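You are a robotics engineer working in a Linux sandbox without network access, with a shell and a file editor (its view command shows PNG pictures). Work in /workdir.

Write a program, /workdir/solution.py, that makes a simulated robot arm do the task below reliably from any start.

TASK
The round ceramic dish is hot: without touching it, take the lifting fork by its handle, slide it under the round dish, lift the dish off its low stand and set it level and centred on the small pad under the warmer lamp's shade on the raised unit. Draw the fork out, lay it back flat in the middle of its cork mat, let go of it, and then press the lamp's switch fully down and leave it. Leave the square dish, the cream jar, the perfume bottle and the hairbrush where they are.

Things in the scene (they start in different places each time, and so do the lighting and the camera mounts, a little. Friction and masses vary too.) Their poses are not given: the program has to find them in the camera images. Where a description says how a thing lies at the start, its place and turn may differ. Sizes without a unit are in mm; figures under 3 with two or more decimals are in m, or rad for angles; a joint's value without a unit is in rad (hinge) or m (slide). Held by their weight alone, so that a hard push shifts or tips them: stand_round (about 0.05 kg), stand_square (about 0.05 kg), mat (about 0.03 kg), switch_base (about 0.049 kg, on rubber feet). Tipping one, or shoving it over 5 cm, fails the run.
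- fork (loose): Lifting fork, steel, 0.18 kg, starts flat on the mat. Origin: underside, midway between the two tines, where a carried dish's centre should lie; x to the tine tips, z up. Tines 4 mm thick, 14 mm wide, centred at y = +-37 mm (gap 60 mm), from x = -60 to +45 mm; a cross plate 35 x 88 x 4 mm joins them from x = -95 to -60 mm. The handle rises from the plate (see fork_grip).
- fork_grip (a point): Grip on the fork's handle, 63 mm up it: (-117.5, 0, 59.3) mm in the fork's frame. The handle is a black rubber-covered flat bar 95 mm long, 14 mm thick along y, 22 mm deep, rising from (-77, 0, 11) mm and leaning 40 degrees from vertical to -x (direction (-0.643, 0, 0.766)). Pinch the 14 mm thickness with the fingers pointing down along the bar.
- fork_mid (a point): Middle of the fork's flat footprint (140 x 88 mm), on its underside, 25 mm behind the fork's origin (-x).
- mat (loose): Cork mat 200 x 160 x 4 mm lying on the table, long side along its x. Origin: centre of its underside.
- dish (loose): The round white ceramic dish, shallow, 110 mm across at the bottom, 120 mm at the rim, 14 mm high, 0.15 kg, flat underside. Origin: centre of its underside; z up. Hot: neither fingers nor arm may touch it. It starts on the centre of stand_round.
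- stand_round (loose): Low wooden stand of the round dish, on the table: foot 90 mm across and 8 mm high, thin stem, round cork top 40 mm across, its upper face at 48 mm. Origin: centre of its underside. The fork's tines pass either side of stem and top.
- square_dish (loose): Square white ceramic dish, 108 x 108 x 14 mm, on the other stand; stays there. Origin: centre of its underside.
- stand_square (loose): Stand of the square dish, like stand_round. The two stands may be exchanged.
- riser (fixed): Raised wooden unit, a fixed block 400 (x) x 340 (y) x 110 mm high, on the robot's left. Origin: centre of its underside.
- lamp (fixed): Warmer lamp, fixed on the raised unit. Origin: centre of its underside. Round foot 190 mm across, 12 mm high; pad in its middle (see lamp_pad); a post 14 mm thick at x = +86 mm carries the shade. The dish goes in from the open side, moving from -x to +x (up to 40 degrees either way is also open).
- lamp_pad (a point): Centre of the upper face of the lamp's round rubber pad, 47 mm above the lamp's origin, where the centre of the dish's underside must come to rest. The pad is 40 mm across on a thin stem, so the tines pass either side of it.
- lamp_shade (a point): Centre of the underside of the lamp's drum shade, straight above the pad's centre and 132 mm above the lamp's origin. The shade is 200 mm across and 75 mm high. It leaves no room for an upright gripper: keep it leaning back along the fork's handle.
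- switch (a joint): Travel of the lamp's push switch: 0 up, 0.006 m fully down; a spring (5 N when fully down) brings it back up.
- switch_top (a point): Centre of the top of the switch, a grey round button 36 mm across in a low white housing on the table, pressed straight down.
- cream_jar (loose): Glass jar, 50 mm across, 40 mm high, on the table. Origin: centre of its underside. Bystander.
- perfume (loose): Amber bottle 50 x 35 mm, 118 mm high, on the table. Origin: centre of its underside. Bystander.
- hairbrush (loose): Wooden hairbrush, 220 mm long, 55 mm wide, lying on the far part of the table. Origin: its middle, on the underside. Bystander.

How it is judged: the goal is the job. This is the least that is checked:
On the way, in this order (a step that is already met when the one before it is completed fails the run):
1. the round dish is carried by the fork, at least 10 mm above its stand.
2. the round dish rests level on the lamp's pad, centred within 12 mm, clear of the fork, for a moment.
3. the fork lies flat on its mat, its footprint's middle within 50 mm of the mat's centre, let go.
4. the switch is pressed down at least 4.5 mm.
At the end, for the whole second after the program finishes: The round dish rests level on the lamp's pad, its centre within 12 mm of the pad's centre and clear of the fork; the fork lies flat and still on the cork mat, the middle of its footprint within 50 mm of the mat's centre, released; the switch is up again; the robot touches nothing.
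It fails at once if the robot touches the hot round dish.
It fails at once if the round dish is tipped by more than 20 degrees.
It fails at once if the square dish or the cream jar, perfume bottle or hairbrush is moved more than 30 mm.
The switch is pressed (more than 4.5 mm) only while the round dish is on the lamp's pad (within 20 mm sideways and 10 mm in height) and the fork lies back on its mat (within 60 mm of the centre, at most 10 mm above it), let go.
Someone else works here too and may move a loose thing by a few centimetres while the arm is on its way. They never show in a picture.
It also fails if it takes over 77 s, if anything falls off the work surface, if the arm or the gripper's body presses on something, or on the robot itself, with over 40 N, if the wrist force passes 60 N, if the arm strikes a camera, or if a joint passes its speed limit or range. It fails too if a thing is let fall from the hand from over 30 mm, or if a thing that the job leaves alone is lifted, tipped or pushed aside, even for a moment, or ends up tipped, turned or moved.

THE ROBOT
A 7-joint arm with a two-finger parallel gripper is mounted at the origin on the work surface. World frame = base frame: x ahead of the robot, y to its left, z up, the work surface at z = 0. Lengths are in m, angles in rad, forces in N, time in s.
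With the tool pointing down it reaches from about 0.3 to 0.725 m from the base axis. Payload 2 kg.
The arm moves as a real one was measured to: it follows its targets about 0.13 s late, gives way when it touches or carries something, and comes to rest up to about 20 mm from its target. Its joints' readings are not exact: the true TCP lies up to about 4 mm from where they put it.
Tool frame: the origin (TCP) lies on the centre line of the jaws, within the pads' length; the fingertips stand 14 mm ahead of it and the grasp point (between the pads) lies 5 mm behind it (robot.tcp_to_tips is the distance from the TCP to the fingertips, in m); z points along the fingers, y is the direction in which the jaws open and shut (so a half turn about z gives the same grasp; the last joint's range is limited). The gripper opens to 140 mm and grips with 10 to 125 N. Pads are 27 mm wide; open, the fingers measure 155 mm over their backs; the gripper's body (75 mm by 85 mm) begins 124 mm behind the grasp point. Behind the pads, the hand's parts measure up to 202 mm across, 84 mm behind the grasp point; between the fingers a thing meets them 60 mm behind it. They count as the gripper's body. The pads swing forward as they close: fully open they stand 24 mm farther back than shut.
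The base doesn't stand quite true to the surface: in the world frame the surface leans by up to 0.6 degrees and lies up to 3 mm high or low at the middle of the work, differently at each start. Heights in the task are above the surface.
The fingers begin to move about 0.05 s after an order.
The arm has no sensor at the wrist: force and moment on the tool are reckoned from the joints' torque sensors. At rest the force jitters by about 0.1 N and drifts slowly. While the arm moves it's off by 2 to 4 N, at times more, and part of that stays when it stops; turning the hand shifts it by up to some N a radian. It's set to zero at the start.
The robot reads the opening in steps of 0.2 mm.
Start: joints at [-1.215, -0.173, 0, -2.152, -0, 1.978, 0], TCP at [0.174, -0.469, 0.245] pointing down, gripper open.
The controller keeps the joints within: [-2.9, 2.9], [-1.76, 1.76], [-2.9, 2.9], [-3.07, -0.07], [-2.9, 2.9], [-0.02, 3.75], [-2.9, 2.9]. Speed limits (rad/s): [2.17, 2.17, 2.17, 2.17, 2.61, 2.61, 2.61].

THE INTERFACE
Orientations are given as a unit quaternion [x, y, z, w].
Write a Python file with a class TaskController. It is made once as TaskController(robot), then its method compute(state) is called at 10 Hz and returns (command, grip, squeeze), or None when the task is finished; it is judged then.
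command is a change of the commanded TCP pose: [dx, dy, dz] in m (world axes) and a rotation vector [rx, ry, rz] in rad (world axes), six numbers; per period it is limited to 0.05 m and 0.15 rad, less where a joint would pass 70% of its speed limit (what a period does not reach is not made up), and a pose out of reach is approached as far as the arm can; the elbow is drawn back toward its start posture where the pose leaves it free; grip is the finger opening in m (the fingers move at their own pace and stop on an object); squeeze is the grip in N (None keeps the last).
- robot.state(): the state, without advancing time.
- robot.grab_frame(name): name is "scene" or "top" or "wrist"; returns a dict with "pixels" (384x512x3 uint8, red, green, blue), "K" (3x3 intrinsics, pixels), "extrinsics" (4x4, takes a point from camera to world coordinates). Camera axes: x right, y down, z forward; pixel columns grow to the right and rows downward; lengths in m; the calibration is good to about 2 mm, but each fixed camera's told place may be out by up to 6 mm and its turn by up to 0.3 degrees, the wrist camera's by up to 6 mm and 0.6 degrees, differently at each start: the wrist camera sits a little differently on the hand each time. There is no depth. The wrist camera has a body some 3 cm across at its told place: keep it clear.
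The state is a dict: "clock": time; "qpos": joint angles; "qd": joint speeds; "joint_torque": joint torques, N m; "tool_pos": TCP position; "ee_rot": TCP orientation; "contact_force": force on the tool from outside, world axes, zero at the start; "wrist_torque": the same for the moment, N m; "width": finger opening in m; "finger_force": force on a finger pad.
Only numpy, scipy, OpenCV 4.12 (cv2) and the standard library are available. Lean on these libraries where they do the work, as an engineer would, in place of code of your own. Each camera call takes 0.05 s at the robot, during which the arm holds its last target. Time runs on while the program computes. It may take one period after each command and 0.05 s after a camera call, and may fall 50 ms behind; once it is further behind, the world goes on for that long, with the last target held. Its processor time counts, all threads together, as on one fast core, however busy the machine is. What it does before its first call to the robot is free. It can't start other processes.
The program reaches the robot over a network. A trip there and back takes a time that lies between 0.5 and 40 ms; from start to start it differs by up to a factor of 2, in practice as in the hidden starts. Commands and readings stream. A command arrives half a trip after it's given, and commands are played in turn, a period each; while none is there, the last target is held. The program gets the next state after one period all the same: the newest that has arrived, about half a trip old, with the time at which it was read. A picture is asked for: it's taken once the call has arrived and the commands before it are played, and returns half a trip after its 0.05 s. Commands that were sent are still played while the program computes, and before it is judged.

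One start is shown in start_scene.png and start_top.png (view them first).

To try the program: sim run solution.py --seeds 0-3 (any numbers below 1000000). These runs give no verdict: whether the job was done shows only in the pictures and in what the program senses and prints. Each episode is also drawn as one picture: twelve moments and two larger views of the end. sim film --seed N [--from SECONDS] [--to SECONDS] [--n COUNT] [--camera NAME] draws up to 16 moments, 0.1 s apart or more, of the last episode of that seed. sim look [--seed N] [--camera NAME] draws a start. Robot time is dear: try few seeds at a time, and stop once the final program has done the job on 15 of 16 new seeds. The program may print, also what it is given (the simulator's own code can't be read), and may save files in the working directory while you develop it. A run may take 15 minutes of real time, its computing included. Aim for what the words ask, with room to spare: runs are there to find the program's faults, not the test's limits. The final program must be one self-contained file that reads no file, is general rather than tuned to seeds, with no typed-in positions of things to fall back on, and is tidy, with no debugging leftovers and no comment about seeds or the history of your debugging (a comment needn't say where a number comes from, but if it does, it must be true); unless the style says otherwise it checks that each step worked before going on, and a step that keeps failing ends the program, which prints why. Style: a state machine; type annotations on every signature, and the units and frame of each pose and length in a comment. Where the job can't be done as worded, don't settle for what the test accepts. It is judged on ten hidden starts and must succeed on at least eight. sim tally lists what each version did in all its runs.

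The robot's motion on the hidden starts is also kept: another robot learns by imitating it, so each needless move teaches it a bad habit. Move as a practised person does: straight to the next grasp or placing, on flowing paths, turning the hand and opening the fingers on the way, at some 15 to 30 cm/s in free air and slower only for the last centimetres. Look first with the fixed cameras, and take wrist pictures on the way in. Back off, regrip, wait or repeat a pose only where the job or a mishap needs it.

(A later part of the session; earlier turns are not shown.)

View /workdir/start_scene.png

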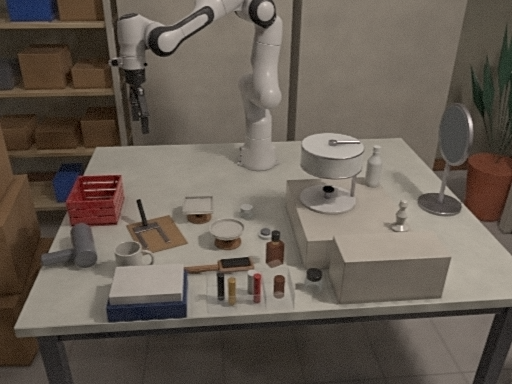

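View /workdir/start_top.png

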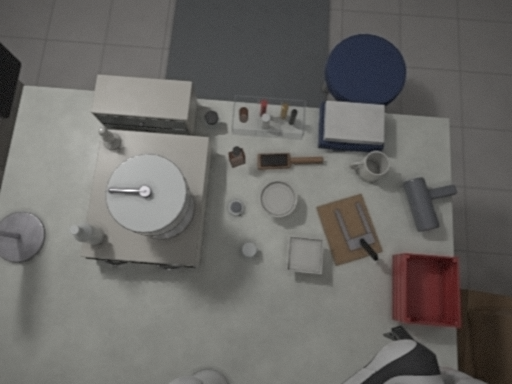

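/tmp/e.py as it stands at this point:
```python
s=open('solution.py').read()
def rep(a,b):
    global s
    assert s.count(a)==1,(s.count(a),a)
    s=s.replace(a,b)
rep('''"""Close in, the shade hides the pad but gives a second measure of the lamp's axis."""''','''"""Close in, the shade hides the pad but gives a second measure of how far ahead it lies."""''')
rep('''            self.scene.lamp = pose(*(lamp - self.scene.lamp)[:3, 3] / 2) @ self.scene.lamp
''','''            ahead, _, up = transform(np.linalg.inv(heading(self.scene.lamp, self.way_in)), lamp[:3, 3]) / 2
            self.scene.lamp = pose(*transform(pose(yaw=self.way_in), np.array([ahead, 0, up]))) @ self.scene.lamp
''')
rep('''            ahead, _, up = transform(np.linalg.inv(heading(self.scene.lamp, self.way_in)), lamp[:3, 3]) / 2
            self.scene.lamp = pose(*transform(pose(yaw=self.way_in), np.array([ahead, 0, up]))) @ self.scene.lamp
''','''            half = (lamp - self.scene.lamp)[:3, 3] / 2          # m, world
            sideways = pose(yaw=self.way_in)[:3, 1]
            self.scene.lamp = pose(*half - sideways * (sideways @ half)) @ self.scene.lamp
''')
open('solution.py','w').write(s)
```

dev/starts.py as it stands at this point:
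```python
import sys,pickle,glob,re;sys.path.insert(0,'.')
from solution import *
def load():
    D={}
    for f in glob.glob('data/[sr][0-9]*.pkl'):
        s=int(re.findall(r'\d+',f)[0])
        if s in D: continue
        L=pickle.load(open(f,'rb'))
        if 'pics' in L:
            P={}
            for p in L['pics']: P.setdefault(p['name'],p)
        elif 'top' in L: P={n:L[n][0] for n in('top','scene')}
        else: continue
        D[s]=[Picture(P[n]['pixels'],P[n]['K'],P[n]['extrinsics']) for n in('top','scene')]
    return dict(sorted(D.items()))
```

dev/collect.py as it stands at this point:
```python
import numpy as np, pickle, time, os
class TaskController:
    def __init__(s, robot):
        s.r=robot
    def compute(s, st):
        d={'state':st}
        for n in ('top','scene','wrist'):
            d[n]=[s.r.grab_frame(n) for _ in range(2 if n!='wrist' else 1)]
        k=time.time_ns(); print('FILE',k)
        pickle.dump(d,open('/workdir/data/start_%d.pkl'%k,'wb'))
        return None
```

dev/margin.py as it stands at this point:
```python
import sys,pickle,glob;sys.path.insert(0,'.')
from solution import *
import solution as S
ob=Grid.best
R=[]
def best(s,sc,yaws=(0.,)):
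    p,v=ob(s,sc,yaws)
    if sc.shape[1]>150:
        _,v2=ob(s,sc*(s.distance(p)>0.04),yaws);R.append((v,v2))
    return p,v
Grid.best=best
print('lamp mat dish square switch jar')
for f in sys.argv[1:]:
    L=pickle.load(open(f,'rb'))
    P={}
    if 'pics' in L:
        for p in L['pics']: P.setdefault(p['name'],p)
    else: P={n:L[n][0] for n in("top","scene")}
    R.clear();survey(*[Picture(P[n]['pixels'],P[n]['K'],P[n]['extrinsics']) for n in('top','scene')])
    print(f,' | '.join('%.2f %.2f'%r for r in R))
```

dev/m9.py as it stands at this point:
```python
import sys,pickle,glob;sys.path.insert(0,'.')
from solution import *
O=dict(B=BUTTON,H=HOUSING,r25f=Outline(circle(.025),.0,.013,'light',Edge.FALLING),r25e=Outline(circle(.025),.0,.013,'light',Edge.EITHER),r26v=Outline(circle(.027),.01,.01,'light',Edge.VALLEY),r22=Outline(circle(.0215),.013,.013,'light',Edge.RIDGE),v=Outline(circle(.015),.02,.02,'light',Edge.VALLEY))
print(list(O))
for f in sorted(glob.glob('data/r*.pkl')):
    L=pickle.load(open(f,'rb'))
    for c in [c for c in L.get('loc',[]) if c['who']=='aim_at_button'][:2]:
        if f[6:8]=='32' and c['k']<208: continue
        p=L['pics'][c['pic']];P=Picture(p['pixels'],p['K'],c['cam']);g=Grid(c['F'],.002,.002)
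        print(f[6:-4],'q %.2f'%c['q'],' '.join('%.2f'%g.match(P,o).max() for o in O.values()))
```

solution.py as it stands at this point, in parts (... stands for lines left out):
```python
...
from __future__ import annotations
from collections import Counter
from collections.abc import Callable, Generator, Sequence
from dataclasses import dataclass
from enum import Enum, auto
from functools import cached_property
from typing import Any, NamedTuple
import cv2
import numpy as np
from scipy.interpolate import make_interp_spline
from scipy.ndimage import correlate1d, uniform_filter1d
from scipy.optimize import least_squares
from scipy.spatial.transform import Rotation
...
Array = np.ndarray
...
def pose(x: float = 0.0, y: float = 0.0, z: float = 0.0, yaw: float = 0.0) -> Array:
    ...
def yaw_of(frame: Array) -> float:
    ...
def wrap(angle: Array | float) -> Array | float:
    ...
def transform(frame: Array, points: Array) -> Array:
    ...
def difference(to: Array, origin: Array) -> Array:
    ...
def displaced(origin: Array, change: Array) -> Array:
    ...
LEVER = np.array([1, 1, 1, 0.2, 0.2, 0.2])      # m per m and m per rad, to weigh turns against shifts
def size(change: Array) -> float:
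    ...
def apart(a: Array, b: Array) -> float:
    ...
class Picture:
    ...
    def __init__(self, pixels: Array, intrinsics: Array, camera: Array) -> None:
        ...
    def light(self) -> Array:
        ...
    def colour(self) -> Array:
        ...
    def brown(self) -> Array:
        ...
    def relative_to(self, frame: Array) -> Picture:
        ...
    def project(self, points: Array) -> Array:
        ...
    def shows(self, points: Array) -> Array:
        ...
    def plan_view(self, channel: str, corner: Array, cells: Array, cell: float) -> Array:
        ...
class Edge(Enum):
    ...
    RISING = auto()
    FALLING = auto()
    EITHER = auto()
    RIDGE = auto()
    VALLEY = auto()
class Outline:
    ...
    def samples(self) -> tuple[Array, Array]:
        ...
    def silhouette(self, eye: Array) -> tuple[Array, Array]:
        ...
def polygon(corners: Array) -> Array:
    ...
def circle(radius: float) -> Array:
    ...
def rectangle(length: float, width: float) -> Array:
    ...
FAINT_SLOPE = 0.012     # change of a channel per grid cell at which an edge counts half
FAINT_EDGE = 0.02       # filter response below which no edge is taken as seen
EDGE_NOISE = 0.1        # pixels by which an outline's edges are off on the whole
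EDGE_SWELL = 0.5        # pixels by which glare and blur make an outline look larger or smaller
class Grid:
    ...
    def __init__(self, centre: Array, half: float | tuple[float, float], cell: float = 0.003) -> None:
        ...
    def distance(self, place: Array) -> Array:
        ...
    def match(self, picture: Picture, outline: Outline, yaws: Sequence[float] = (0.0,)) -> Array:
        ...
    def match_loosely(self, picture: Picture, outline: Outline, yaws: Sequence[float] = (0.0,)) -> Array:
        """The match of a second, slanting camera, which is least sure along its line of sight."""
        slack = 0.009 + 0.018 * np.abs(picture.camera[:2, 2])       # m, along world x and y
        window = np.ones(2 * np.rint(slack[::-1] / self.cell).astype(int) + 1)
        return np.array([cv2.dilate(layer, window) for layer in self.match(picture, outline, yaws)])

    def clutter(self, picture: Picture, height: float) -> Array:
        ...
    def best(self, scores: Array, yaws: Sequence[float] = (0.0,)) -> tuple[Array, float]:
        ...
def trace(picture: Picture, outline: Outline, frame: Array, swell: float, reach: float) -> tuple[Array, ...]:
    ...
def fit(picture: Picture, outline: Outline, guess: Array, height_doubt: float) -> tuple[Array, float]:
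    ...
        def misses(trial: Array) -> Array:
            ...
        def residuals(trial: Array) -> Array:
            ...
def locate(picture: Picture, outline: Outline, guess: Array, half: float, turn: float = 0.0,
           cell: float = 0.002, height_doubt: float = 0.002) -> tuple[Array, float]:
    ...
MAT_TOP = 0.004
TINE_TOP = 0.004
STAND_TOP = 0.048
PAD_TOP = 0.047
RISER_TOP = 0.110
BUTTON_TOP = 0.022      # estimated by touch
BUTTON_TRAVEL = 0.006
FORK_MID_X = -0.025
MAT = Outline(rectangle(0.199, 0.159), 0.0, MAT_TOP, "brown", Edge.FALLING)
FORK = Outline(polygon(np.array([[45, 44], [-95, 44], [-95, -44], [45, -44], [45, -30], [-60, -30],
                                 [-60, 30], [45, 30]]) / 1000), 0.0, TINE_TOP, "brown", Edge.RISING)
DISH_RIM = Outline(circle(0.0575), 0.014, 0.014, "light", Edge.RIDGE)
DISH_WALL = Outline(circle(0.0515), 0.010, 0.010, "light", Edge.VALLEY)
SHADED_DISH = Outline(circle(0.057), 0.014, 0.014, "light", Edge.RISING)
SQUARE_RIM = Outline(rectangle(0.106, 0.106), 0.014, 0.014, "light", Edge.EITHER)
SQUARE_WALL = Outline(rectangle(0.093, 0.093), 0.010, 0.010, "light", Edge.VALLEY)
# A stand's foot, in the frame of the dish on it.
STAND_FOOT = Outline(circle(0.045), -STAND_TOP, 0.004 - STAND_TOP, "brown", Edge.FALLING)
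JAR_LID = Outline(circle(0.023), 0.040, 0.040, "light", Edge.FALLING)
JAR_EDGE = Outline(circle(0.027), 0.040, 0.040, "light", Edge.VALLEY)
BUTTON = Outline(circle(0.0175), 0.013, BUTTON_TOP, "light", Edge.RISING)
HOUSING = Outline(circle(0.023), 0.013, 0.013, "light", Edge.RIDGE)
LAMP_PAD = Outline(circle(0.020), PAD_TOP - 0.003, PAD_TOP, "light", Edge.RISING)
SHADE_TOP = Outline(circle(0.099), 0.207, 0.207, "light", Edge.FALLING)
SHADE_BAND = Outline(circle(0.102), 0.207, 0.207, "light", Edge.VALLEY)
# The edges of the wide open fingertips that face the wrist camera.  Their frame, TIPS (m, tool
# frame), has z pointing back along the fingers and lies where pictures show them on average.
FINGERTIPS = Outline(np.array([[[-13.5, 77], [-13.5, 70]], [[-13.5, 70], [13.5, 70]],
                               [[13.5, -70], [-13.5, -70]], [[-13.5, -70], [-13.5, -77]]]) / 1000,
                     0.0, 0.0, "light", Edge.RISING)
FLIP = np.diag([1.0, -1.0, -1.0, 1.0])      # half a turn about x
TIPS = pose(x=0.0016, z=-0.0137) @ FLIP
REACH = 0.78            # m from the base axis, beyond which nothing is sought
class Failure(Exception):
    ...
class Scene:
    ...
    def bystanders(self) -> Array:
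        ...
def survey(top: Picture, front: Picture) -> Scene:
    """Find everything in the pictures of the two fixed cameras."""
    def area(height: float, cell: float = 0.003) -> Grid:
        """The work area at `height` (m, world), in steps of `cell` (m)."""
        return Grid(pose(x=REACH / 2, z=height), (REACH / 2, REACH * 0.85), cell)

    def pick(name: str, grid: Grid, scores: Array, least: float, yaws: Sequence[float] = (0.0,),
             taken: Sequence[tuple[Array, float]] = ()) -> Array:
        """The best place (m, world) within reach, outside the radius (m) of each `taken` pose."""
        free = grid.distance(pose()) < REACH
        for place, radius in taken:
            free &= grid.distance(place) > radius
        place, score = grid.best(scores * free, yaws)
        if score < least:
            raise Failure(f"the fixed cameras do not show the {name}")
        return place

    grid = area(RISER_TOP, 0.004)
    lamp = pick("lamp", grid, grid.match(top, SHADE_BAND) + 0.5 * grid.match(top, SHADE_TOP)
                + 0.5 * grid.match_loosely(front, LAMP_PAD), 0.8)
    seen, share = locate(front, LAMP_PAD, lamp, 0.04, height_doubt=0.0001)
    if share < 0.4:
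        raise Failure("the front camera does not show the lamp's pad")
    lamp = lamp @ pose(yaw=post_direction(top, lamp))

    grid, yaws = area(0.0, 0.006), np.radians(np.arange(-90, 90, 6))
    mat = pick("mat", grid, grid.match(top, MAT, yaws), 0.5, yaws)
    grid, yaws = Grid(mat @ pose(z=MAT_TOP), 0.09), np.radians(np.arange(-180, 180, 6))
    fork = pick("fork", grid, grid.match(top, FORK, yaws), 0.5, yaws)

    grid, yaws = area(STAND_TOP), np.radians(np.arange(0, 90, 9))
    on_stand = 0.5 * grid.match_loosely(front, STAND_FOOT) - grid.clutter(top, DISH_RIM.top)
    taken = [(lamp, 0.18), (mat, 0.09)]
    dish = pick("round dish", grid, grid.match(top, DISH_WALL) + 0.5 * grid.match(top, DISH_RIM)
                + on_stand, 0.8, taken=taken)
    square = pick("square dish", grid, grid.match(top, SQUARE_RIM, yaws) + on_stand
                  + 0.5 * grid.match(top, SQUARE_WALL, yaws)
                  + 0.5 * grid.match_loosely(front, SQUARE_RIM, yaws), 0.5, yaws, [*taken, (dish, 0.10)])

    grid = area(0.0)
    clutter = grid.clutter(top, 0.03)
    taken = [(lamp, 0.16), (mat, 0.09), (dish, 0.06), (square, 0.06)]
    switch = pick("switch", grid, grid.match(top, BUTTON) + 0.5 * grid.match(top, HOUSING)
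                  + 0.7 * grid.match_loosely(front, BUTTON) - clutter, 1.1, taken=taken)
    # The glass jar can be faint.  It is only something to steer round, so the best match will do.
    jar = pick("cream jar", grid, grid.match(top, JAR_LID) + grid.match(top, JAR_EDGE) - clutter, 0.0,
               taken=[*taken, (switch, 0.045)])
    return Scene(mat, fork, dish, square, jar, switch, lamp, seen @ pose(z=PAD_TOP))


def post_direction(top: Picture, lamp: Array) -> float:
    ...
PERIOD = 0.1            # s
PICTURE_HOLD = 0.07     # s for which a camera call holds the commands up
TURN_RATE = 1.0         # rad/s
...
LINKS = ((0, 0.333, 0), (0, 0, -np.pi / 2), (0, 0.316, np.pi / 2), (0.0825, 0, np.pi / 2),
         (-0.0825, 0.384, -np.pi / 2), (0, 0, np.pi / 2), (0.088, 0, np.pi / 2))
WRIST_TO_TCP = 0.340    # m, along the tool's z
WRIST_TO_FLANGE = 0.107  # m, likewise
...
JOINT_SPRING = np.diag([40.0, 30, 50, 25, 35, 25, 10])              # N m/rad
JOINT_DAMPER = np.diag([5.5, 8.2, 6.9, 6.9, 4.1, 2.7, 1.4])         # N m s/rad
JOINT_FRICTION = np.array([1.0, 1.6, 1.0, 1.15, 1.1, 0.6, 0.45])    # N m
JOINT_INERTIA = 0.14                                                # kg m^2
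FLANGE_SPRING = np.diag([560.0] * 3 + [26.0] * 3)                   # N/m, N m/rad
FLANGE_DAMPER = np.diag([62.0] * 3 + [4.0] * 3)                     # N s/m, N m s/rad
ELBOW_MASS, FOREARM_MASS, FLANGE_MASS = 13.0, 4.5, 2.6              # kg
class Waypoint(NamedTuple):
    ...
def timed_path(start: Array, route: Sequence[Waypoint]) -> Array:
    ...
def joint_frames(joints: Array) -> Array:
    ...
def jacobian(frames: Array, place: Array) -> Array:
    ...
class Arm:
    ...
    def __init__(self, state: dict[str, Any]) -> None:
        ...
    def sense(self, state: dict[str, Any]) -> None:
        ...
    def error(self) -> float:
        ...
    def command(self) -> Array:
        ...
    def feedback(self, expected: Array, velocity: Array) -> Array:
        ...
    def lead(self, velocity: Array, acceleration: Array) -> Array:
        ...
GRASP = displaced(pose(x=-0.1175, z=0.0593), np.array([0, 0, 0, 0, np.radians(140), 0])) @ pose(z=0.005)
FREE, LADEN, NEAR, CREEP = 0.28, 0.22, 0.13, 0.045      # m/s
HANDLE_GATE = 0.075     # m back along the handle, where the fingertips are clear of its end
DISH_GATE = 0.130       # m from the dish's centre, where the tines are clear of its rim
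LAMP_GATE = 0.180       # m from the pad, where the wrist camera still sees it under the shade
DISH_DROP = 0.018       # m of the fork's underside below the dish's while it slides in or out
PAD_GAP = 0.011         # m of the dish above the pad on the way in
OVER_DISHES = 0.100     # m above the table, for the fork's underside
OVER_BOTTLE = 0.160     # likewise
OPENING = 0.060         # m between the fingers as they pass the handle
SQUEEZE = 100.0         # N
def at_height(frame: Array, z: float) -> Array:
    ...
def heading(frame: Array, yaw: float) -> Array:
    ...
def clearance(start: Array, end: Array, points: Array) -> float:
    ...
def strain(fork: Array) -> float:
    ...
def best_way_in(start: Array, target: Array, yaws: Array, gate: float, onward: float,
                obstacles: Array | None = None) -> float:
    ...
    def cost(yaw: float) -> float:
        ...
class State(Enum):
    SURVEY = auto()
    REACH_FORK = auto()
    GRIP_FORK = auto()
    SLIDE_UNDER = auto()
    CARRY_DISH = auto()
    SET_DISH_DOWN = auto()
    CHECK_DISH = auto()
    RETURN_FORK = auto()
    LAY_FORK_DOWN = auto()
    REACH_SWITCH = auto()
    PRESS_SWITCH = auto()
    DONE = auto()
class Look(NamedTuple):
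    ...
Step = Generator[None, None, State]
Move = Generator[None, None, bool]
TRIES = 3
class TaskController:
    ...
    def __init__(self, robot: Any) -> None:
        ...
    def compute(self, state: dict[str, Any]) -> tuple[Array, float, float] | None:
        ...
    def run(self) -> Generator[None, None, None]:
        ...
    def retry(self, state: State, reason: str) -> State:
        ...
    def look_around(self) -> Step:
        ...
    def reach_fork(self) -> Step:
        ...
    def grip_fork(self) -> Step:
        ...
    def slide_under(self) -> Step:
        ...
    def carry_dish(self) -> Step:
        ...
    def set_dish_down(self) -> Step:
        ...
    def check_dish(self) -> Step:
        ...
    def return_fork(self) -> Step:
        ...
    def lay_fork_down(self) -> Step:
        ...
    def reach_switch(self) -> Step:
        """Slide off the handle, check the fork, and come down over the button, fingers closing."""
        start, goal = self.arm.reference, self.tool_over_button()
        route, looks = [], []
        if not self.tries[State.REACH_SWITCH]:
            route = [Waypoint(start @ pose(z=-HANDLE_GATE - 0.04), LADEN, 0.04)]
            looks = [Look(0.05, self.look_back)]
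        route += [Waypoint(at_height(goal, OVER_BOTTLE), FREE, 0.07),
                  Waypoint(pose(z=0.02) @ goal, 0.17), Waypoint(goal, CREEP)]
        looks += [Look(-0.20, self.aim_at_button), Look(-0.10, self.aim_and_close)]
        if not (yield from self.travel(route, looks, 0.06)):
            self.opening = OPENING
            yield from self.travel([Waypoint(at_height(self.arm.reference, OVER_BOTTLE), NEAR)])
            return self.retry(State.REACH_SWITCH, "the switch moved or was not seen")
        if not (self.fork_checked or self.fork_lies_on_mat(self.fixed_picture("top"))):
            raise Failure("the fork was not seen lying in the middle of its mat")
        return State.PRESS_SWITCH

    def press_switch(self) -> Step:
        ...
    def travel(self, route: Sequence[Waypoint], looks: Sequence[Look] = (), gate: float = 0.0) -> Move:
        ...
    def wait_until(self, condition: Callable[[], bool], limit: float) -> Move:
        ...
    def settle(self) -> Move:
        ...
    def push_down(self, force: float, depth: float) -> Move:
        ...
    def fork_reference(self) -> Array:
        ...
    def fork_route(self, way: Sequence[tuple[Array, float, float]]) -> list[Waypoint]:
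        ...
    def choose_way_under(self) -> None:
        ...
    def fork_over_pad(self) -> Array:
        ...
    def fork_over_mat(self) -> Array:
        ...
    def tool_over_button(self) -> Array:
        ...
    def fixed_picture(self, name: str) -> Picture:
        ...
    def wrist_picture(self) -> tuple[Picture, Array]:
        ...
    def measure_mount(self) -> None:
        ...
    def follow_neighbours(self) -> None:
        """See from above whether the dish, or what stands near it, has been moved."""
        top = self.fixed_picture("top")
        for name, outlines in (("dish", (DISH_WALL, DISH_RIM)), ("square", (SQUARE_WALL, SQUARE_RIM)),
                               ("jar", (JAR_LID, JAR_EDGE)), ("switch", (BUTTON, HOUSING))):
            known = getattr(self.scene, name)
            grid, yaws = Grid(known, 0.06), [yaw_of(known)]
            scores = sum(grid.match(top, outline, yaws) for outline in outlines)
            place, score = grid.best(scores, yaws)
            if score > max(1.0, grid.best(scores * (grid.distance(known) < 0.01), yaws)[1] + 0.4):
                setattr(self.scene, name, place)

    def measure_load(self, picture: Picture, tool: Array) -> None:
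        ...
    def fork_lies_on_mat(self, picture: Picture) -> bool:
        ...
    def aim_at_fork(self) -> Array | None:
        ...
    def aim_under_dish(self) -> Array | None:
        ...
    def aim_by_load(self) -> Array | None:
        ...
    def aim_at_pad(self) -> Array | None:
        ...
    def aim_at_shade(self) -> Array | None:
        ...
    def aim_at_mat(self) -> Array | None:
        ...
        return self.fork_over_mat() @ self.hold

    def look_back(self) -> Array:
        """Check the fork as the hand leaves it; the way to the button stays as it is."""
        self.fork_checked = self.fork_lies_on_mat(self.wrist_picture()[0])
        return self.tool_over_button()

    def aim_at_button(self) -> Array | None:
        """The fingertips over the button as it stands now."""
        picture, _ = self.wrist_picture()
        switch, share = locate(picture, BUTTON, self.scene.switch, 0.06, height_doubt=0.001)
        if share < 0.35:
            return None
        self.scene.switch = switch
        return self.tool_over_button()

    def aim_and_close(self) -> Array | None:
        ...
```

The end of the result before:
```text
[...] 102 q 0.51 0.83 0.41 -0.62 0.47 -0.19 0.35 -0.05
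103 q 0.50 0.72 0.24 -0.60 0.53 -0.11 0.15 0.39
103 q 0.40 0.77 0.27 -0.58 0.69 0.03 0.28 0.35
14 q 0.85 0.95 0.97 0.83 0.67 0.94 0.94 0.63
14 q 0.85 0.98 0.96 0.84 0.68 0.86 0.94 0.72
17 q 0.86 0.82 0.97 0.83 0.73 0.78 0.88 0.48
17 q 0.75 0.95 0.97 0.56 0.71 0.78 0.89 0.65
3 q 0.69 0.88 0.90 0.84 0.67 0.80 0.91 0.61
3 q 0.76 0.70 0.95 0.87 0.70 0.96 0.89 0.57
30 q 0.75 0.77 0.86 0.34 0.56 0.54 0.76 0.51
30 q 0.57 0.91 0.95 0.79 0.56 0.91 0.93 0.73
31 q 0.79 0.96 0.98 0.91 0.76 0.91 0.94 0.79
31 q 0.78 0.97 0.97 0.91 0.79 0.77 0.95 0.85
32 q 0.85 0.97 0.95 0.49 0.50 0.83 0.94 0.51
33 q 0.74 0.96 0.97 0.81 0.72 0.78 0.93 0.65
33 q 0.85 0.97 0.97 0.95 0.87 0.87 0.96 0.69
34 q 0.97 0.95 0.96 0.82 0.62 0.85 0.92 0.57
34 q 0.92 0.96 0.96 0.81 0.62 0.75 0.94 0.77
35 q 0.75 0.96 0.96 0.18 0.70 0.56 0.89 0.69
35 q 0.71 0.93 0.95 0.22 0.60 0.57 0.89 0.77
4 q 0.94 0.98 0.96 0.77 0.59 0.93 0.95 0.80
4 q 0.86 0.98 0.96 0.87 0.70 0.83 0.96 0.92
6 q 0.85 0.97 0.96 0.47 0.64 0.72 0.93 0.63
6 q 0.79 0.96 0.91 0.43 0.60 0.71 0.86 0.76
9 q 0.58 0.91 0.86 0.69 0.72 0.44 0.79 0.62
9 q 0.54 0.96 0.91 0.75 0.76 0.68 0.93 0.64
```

```bash
cd /workdir && cat > /tmp/e.py <<'EOF'
s=open('solution.py').read()
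def rep(a,b):
    global s
    assert s.count(a)==1,(s.count(a),a)
    s=s.replace(a,b)
rep('''        slack = 0.009 + 0.018 * np.abs(picture.camera[:2, 2])       # m, along world x and y''','''        slack = 0.007 + 0.012 * np.abs(picture.camera[:2, 2])       # m, along world x and y''')
rep('''BUTTON = Outline(circle(0.0175), 0.013, BUTTON_TOP, "light", Edge.RISING)
HOUSING = Outline(circle(0.023), 0.013, 0.013, "light", Edge.RIDGE)
''','''# The switch is a set of dark and light rings, which tells it from a round shadow.
BUTTON_FACE = Outline(circle(0.014), 0.020, 0.020, "light", Edge.VALLEY)
BUTTON = Outline(circle(0.0175), 0.013, BUTTON_TOP, "light", Edge.RISING)
HOUSING = Outline(circle(0.023), 0.013, 0.013, "light", Edge.RIDGE)
HOUSING_FOOT = Outline(circle(0.028), 0.010, 0.010, "light", Edge.VALLEY)
''')
rep('''    lamp = pick("lamp", grid, grid.match(top, SHADE_BAND) + 0.5 * grid.match(top, SHADE_TOP)
                + 0.5 * grid.match_loosely(front, LAMP_PAD), 0.8)
    seen, share = locate(front, LAMP_PAD, lamp, 0.04, height_doubt=0.0001)
    if share < 0.4:
        raise Failure("the front camera does not show the lamp's pad")
''','''    lamp = pick("lamp", grid, grid.match(top, SHADE_BAND) + 0.5 * grid.match(top, SHADE_TOP), 0.7)
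    seen, share = locate(front, LAMP_PAD, lamp, 0.06, height_doubt=0.0001)
    if share < 0.4:
        raise Failure("the front camera does not show the lamp's pad")
    # The two cameras disagree by up to some cm; shift the front one until they agree on the lamp.
    front = front.relative_to(pose(*(seen - lamp)[:3, 3]))
''')
rep('''    switch = pick("switch", grid, grid.match(top, BUTTON) + 0.5 * grid.match(top, HOUSING)
                  + 0.3 * grid.match_loosely(front, BUTTON) - clutter, 0.9, taken=taken)
'''.replace('0.3 *','0.7 *').replace('0.9,','1.1,'),'''    switch = pick("switch", grid, grid.match(top, BUTTON_FACE) + grid.match(top, BUTTON)
                  + 0.5 * grid.match(top, HOUSING_FOOT) + grid.match_loosely(front, HOUSING) - clutter,
                  1.2, taken=taken)
''')
rep('''        for name, outlines in (("dish", (DISH_WALL, DISH_RIM)), ("square", (SQUARE_WALL, SQUARE_RIM)),
                               ("jar", (JAR_LID, JAR_EDGE)), ("switch", (BUTTON, HOUSING))):''','''        for name, outlines in (("dish", (DISH_WALL, DISH_RIM)), ("square", (SQUARE_WALL, SQUARE_RIM)),
                               ("jar", (JAR_LID, JAR_EDGE)), ("switch", (BUTTON_FACE, BUTTON))):''')
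rep('''        switch, share = locate(picture, BUTTON, self.scene.switch, 0.06, height_doubt=0.001)
        if share < 0.35:
            return None
        self.scene.switch = switch
''','''        grid = Grid(self.scene.switch, 0.12, 0.002)
        switch, score = grid.best(sum(grid.match(picture, ring) for ring in (BUTTON, HOUSING, HOUSING_FOOT)))
        if score < 1.5:
            return None
        self.scene.switch, _ = fit(picture, BUTTON, switch, 0.001)
''')
open('solution.py','w').write(s)
EOF
python3 /tmp/e.py; awk 'length>110' solution.py
cat > dev/margin.py <<'EOF'
import sys;sys.path.insert(0,'dev')
from starts import *
ob=Grid.best
R=[]
def best(s,sc,yaws=(0.,)):
    p,v=ob(s,sc,yaws)
    if sc.shape[1]>150:
        _,v2=ob(s,sc*(s.distance(p)>0.04),yaws);R.append((v,v2))
    return p,v
Grid.best=best
want=[int(re.findall(r'\d+',a)[0]) for a in sys.argv[1:]];ims=[]
print('lamp mat dish square switch jar')
for s,(T,F) in load().items():
    if want and s not in want: continue
    R.clear();S=survey(T,F);print(s,' | '.join('%.2f %.2f'%r for r in R))
    im=cv2.resize((T.rgb*1.3).clip(0,255).astype(np.uint8),None,fx=1.3,fy=1.3)
    for n,o,c in(('dish',DISH_RIM,(255,0,0)),('square',SQUARE_RIM,(0,0,255)),('switch',HOUSING_FOOT,(0,255,0)),('jar',JAR_EDGE,(255,255,0)),('fork',FORK,(255,0,255)),('lamp',SHADE_TOP,(0,255,255))):
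        for u in T.project(transform(getattr(S,n),o.samples[0][::4])): cv2.circle(im,tuple(np.rint(u*1.3).astype(int)),1,c,-1)
    im=im[170:390,150:470].copy();cv2.putText(im,str(s),(3,15),0,.5,(255,0,0),2);ims.append(im)
ims+=[ims[0]*0]*(-len(ims)%6);cv2.imwrite('pics/m.png',np.vstack([np.hstack(ims[i:i+6]) for i in range(0,len(ims),6)])[...,::-1])
EOF
python3 dev/margin.py
cat > dev/m9.py <<'EOF'
import sys,pickle,glob,time;sys.path.insert(0,'.')
from solution import *
for f in sorted(glob.glob('data/r*.pkl')):
    L=pickle.load(open(f,'rb'));print(f,end=' ')
    for c in [c for c in L.get('loc',[]) if c['who']=='aim_at_button'][:2]:
        p=L['pics'][c['pic']];P=Picture(p['pixels'],p['K'],c['cam']);t=time.time();g=Grid(c['guess'],.12,.002);sc=sum(g.match(P,r) for r in(BUTTON,HOUSING,HOUSING_FOOT));b,v=g.best(sc);F,q=fit(P,BUTTON,b,.001);t=time.time()-t
        print('| %.2f rival %.2f  vs old %.0f fit moved %.1f t %.3f'%(v,g.best(sc*(g.distance(b)>.02))[1],apart(F,c['F'])*1e3,apart(F,b)*1e3,t),end=' ')
    print()
EOF
python3 dev/m9.py
```

View /workdir/pics/m.png

```text
lamp mat dish square switch jar
0 1.05 0.52 | 0.95 0.62 | 1.70 0.66 | 1.56 0.84 | 2.68 1.45 | 1.95 1.09
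1 1.26 0.54 | 0.96 0.49 | 1.65 0.72 | 1.55 0.69 | 2.57 1.40 | 1.63 1.16
2 1.24 0.52 | 0.95 0.49 | 1.47 0.71 | 1.72 0.70 | 2.32 1.53 | 1.75 1.07
3 1.26 0.51 | 0.95 0.48 | 1.46 0.62 | 1.43 0.87 | 2.57 1.51 | 1.83 1.18
4 1.28 0.51 | 0.95 0.50 | 1.35 0.55 | 1.50 0.70 | 2.50 1.32 | 1.64 1.08
5 1.29 0.47 | 0.93 0.49 | 1.61 0.53 | 1.63 0.84 | 2.15 1.36 | 1.56 1.16
6 1.24 0.55 | 0.94 0.52 | 1.21 0.65 | 1.14 0.75 | 2.22 1.31 | 1.72 1.17
7 1.33 0.48 | 0.95 0.49 | 1.55 0.63 | 1.46 0.73 | 2.61 1.43 | 1.78 1.20
8 1.30 0.50 | 0.96 0.49 | 1.62 0.64 | 1.13 0.78 | 2.27 1.42 | 1.79 1.01
9 1.28 0.44 | 0.95 0.49 | 1.71 0.60 | 1.65 0.93 | 2.70 1.41 | 1.83 1.17
10 1.31 0.47 | 0.95 0.50 | 1.60 0.51 | 1.67 0.88 | 2.72 1.20 | 1.78 1.16
11 1.17 0.58 | 0.95 0.51 | 1.69 0.71 | 1.52 0.78 | 2.02 1.31 | 1.74 1.11
12 1.21 0.50 | 0.95 0.48 | 1.66 0.69 | 1.28 0.88 | 2.90 1.40 | 1.89 1.22
13 1.33 0.56 | 0.92 0.53 | 1.74 0.66 | 1.61 0.75 | 2.53 1.39 | 1.80 1.24
14 1.29 0.51 | 0.93 0.56 | 1.50 0.61 | 1.66 0.74 | 2.62 1.44 | 1.66 1.18
15 1.26 0.47 | 0.93 0.49 | 1.34 0.51 | 1.39 0.81 | 2.78 1.51 | 1.66 1.02
16 1.30 0.45 | 0.95 0.47 | 1.61 0.71 | 1.76 1.01 | 2.37 1.57 | 1.86 1.20
17 1.31 0.54 | 0.94 0.48 | 1.63 0.69 | 1.47 0.74 | 2.59 1.50 | 1.85 1.07
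18 1.27 0.61 | 0.96 0.49 | 1.35 0.62 | 1.23 0.75 | 2.42 1.63 | 1.65 1.24
19 1.33 0.51 | 0.95 0.48 | 1.70 0.68 | 1.50 0.73 | 2.63 1.42 | 1.85 1.12
20 1.35 0.48 | 0.94 0.48 | 1.34 0.60 | 1.49 0.90 | 2.45 1.44 | 1.91 1.09
21 1.24 0.53 | 0.95 0.46 | 1.44 0.52 | 1.09 0.86 | 2.61 1.47 | 1.11 1.02
22 1.19 0.51 | 0.95 0.46 | 1.53 0.63 | 1.51 0.63 | 2.82 1.60 | 1.71 1.06
23 1.28 0.48 | 0.94 0.50 | 1.62 0.69 | 1.41 1.02 | 2.86 1.52 | 1.90 1.18
30 1.24 0.56 | 0.95 0.45 | 1.57 0.78 | 1.51 0.91 | 2.27 1.29 | 1.81 1.11
31 1.05 0.51 | 0.96 0.49 | 1.24 0.66 | 1.59 0.95 | 2.33 1.34 | 1.85 1.15
32 1.28 0.52 | 0.95 0.53 | 1.70 0.67 | 1.80 0.81 | 2.40 1.46 | 1.81 1.11
33 1.40 0.52 | 0.95 0.52 | 1.42 0.69 | 1.55 0.77 | 2.87 1.39 | 1.90 1.24
34 1.22 0.53 | 0.91 0.52 | 1.65 0.56 | 1.30 0.74 | 2.79 1.59 | 1.81 1.06
35 1.12 0.57 | 0.92 0.45 | 1.45 0.73 | 1.42 1.15 | 2.22 1.43 | 1.33 1.05
100 1.37 0.54 | 0.95 0.49 | 1.72 0.69 | 1.68 1.02 | 2.42 1.38 | 1.75 1.03
101 1.42 0.52 | 0.96 0.47 | 1.64 0.65 | 1.56 0.76 | 2.46 1.51 | 1.81 1.00
102 1.18 0.55 | 0.93 0.51 | 1.50 0.54 | 1.29 0.78 | 2.23 1.51 | 1.77 1.27
103 1.10 0.46 | 0.95 0.52 | 1.42 0.60 | 1.41 0.66 | 2.33 1.47 | 1.76 1.16
data/r100.pkl | 2.45 rival 1.05  vs old 0 fit moved 1.4 t 0.018 | 2.57 rival 1.00  vs old 1 fit moved 1.5 t 0.014 
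data/r101.pkl | 2.49 rival 1.04  vs old 0 fit moved 0.7 t 0.013 | 2.35 rival 1.07  vs old 0 fit moved 1.0 t 0.013 
data/r102.pkl | 0.99 rival 0.88  vs old 13 fit moved 0.5 t 0.017 | 1.13 rival 1.13  vs old 121 fit moved 1.7 t 0.014 
data/r103.pkl | 2.23 rival 1.00  vs old 100 fit moved 0.5 t 0.012 | 2.36 rival 1.28  vs old 94 fit moved 0.8 t 0.012 
data/r14.pkl | 2.67 rival 1.00  vs old 0 fit moved 1.1 t 0.014 | 2.81 rival 1.27  vs old 0 fit moved 0.8 t 0.012 
data/r17.pkl | 2.41 rival 1.24  vs old 0 fit moved 0.9 t 0.015 | 2.52 rival 1.06  vs old 0 fit moved 1.2 t 0.013 
data/r3.pkl | 2.22 rival 0.90  vs old 0 fit moved 0.4 t 0.020 | 2.41 rival 0.93  vs old 0 fit moved 1.5 t 0.013 
data/r30.pkl | 2.39 rival 1.28  vs old 0 fit moved 0.3 t 0.013 | 2.64 rival 1.37  vs old 0 fit moved 1.4 t 0.013 
data/r31.pkl | 2.75 rival 1.29  vs old 0 fit moved 0.4 t 0.014 | 2.72 rival 1.39  vs old 0 fit moved 0.7 t 0.014 
data/r32.pkl | 2.64 rival 1.01  vs old 32 fit moved 0.8 t 0.015 | 2.72 rival 1.10  vs old 0 fit moved 0.5 t 0.014 
data/r33.pkl | 2.51 rival 1.12  vs old 0 fit moved 1.7 t 0.016 | 2.69 rival 1.23  vs old 0 fit moved 0.7 t 0.014 
data/r34.pkl | 2.71 rival 1.13  vs old 0 fit moved 1.0 t 0.013 | 2.79 rival 1.20  vs old 0 fit moved 0.9 t 0.014 
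data/r35.pkl | 2.50 rival 1.34  vs old 0 fit moved 0.9 t 0.016 | 2.18 rival 1.36  vs old 0 fit moved 1.2 t 0.015 
data/r4.pkl | 2.71 rival 1.25  vs old 0 fit moved 1.1 t 0.014 | 2.79 rival 1.22  vs old 0 fit moved 0.8 t 0.013 
data/r6.pkl | 2.72 rival 1.31  vs old 0 fit moved 0.9 t 0.013 | 2.60 rival 1.21  vs old 0 fit moved 0.2 t 0.014 
data/r9.pkl | 2.38 rival 1.20  vs old 4 fit moved 1.0 t 0.016 | 2.36 rival 1.44  vs old 4 fit moved 0.8 t 0.017
```

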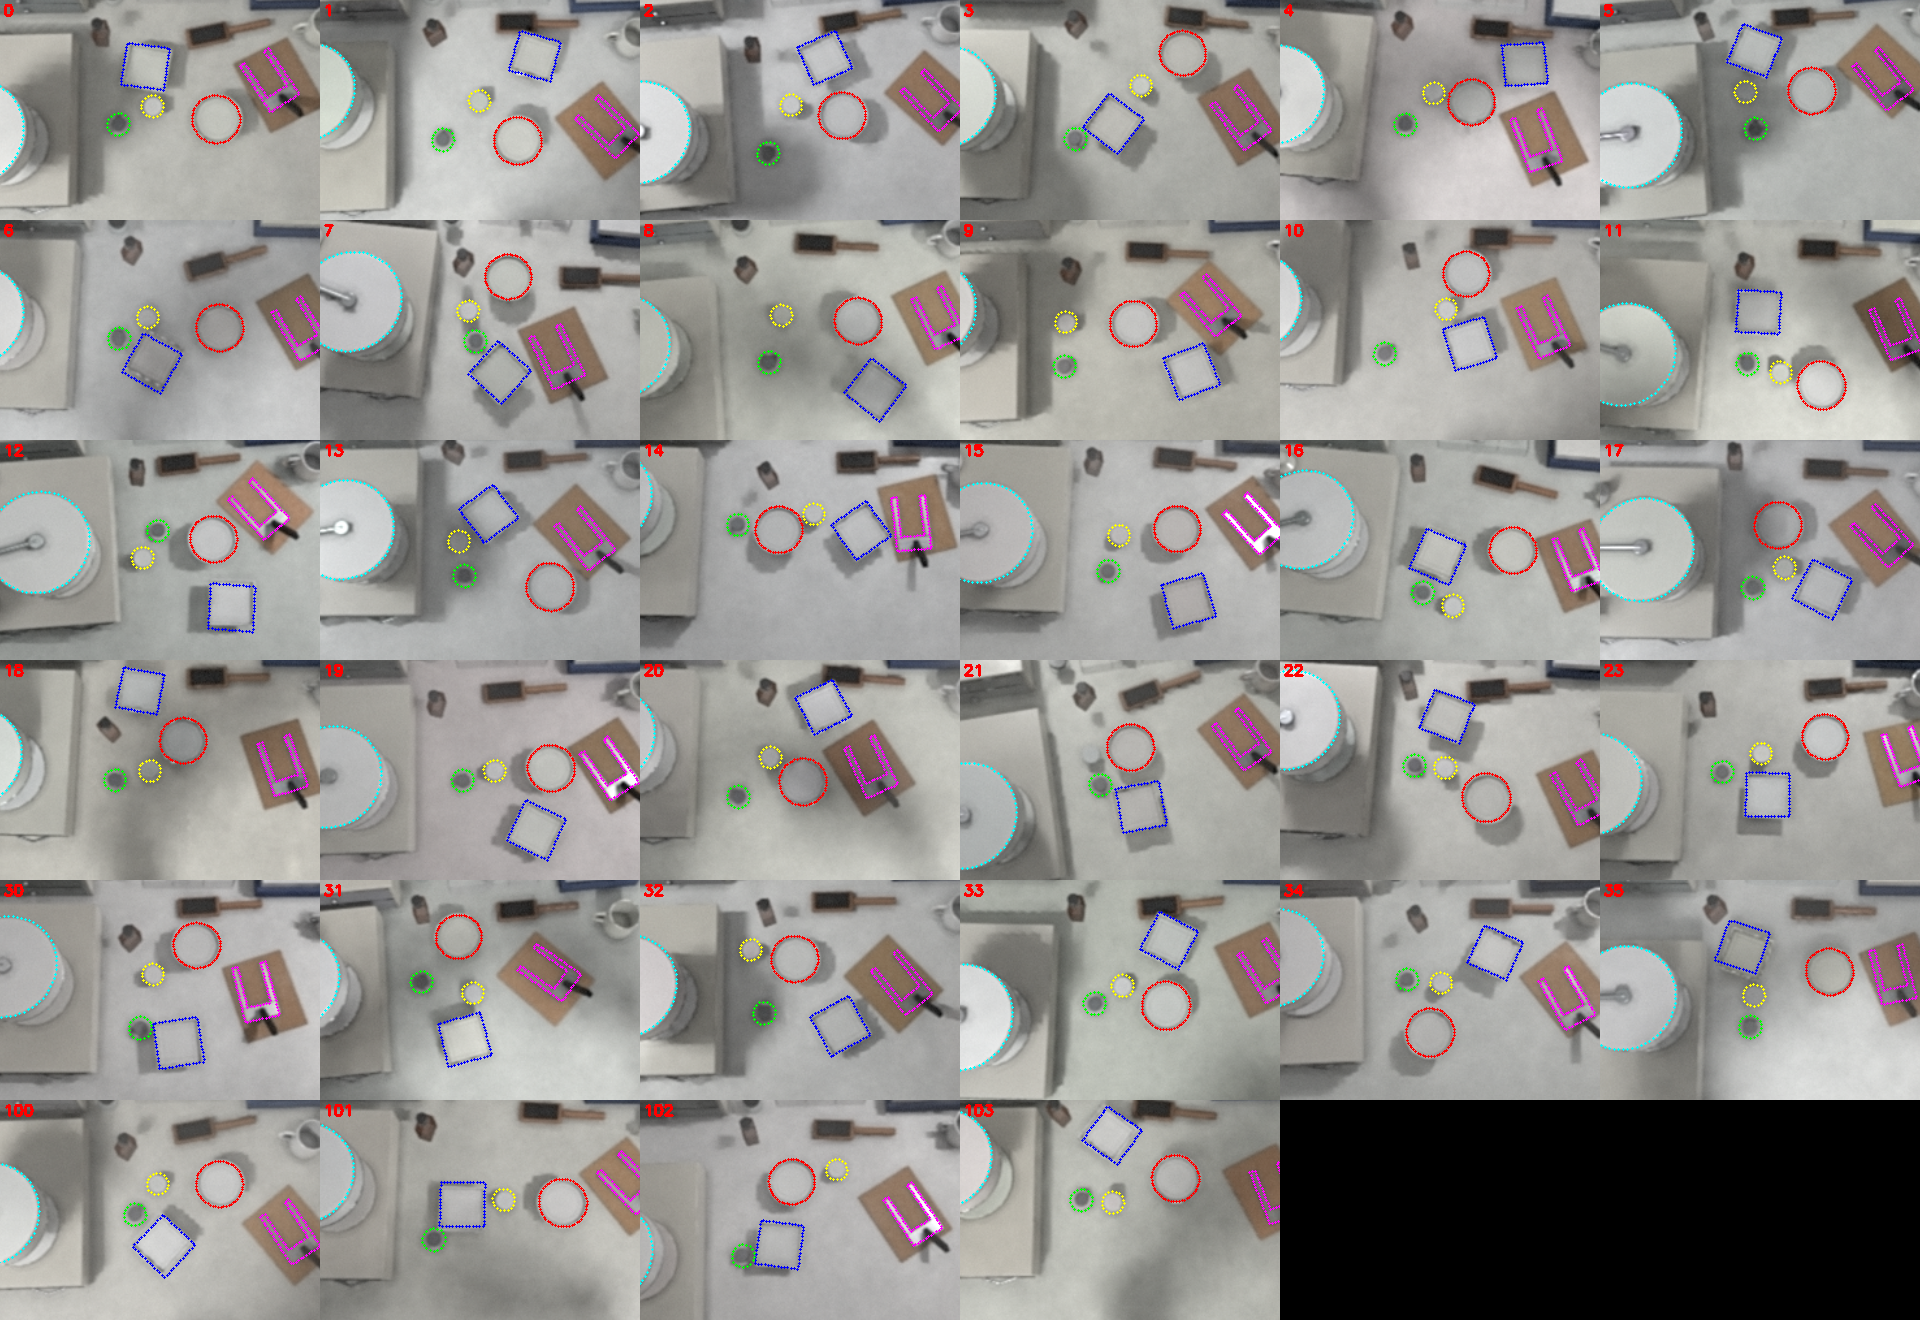

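```bash
cd /workdir && sed -i 's/        if score < 1.5:/        if score < 1.7:/' solution.py && cat > dev/j.py <<'EOF'
import sys;sys.path.insert(0,'dev')
from starts import *
X={}
for s,(T,F) in load().items():
    S=survey(T,F);F=F.relative_to(pose(*(S.pad_from_front@pose(z=-PAD_TOP)-S.lamp)[:3,3]));g=Grid(pose(x=REACH/2),(REACH/2,REACH*.85),.003)
    O=lambda r,b,t,e:Outline(circle(r),b,t,'light',e)
    f=np.array([g.match(T,JAR_LID)[0],g.match(T,JAR_EDGE)[0],-g.clutter(T,.03),g.match(T,O(.0245,.04,.04,Edge.EITHER))[0],g.match_loosely(F,O(.024,.03,.04,Edge.FALLING))[0],g.match_loosely(F,O(.024,.03,.04,Edge.EITHER))[0],g.match_loosely(F,O(.022,.04,.04,Edge.FALLING))[0],g.match_loosely(F,O(.018,.04,.04,Edge.RIDGE))[0],g.match(T,O(.02,.04,.04,Edge.RIDGE))[0]])
    free=g.distance(pose())<REACH
    for p,r in[(S.lamp,.16),(S.mat,.09),(S.dish,.06),(S.square,.06),(S.switch,.045)]: free&=g.distance(p)>r
    j=S.jar
    if s==21: j,_=g.best(((f[0]+f[1]+f[3])*free*(g.distance(S.switch)<.1))[None]);print(j[:2,3],S.switch[:2,3],S.jar[:2,3])
    d=g.distance(j);X[s]=(f[:,d<.01],f[:,free&(d>.03)])
K=list(X)
for i in range(2,9):
  for dv in(.5,1):
    w=np.r_[1,1,1,np.zeros(6)];w[i]+=dv;r=np.array([((w@a).max(),(w@b).max()) for a,b in X.values()]);d=(r[:,0]-r[:,1])/r[:,0].mean();print(i,dv,np.round([d.mean(),d.std()],2),[(K[i],round(float(d[i]),2)) for i in np.argsort(d)[:4]])
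EOF
python3 dev/j.py
sim run dev/collect.py --seeds 40-63 > /tmp/c.txt; awk '/^seed [0-9]+:/{s=$2; sub(":","",s)} /FILE/{system("mv data/start_" $2 ".pkl data/s" s ".pkl")}' /tmp/c.txt; python3 dev/margin.py $(seq 40 63)
```

View /workdir/pics/m.png

```text
[0.612 0.012] [0.534 0.006] [ 0.183 -0.594]
2 0.5 [0.36 0.11] [(21, -0.1), (35, 0.18), (5, 0.23), (18, 0.23)]
2 1 [0.36 0.11] [(21, -0.08), (35, 0.19), (18, 0.23), (5, 0.23)]
3 0.5 [0.37 0.12] [(21, -0.15), (35, 0.15), (5, 0.23), (14, 0.26)]
3 1 [0.37 0.14] [(21, -0.17), (35, 0.1), (11, 0.2), (14, 0.22)]
4 0.5 [0.36 0.13] [(21, -0.1), (35, 0.04), (1, 0.15), (18, 0.23)]
4 1 [0.34 0.16] [(21, -0.09), (35, -0.08), (1, 0.06), (4, 0.11)]
5 0.5 [0.37 0.11] [(21, -0.13), (35, 0.16), (18, 0.27), (4, 0.27)]
5 1 [0.34 0.13] [(21, -0.13), (35, 0.1), (9, 0.16), (15, 0.22)]
6 0.5 [0.36 0.13] [(21, -0.1), (35, 0.09), (1, 0.15), (4, 0.18)]
6 1 [0.34 0.16] [(21, -0.08), (35, -0.0), (4, 0.03), (1, 0.06)]
7 0.5 [0.33 0.11] [(21, -0.1), (35, 0.15), (5, 0.19), (1, 0.21)]
7 1 [0.3  0.12] [(21, -0.09), (18, 0.12), (35, 0.13), (1, 0.16)]
8 0.5 [0.36 0.15] [(21, -0.24), (5, 0.14), (35, 0.15), (15, 0.24)]
8 1 [0.33 0.17] [(21, -0.31), (5, 0.05), (35, 0.07), (15, 0.13)]
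lamp mat dish square switch jar
40 1.40 0.50 | 0.93 0.50 | 1.32 0.57 | 1.74 0.92 | 2.40 1.47 | 1.79 1.13
41 1.23 0.53 | 0.95 0.46 | 1.69 0.80 | 1.43 0.94 | 2.45 1.47 | 1.77 1.18
42 1.12 0.48 | 0.91 0.52 | 1.54 0.51 | 1.41 0.72 | 2.34 1.55 | 1.85 1.13
43 1.15 0.53 | 0.94 0.52 | 1.61 0.68 | 1.53 0.84 | 2.76 1.28 | 1.72 1.06
44 1.24 0.51 | 0.96 0.49 | 1.75 0.68 | 1.58 0.82 | 1.99 1.50 | 1.86 1.21
45 1.23 0.51 | 0.95 0.51 | 1.67 0.62 | 1.56 0.90 | 2.28 1.36 | 1.72 0.98
46 1.31 0.54 | 0.95 0.48 | 1.46 0.71 | 1.53 0.74 | 2.52 1.34 | 1.87 1.15
47 1.25 0.46 | 0.96 0.48 | 1.63 0.59 | 1.42 0.78 | 2.63 1.55 | 1.86 1.12
48 1.27 0.51 | 0.94 0.49 | 1.65 0.54 | 1.44 0.65 | 2.37 1.23 | 1.78 0.98
49 1.25 0.48 | 0.94 0.45 | 1.60 0.56 | 1.73 0.84 | 2.10 1.44 | 1.50 1.10
50 1.17 0.55 | 0.95 0.47 | 1.48 0.62 | 1.61 0.83 | 2.40 1.37 | 1.87 1.10
51 1.16 0.50 | 0.94 0.51 | 1.57 0.73 | 1.51 0.73 | 2.25 1.44 | 1.77 1.08
52 1.22 0.49 | 0.96 0.46 | 1.50 0.48 | 1.70 0.79 | 2.19 1.54 | 1.90 1.08
53 1.23 0.50 | 0.95 0.48 | 1.60 0.65 | 1.65 0.75 | 2.42 1.28 | 1.69 1.14
54 1.28 0.51 | 0.92 0.45 | 1.56 0.49 | 1.13 0.70 | 2.38 1.49 | 1.82 1.05
55 1.32 0.54 | 0.96 0.49 | 1.61 0.52 | 1.30 0.90 | 2.38 1.33 | 1.74 1.10
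56 1.23 0.53 | 0.96 0.50 | 1.47 0.56 | 1.50 0.61 | 2.76 1.33 | 1.85 1.00
57 1.30 0.58 | 0.95 0.55 | 1.74 0.71 | 1.65 0.91 | 2.75 1.39 | 1.90 1.07
58 1.24 0.53 | 0.92 0.51 | 1.56 0.77 | 1.19 0.81 | 2.52 1.50 | 1.85 1.21
59 1.34 0.49 | 0.93 0.57 | 1.60 0.55 | 1.55 0.78 | 2.56 1.48 | 1.82 1.08
60 1.34 0.49 | 0.93 0.45 | 1.52 0.59 | 1.42 0.69 | 2.63 1.48 | 1.78 1.11
61 1.34 0.66 | 0.94 0.50 | 1.54 0.53 | 1.66 0.74 | 2.28 1.50 | 1.76 1.12
62 1.25 0.51 | 0.95 0.47 | 1.30 0.57 | 1.00 0.77 | 2.08 1.47 | 1.77 1.07
63 1.31 0.50 | 0.93 0.52 | 1.52 0.64 | 1.50 0.63 | 2.48 1.46 | 1.48 1.17
```

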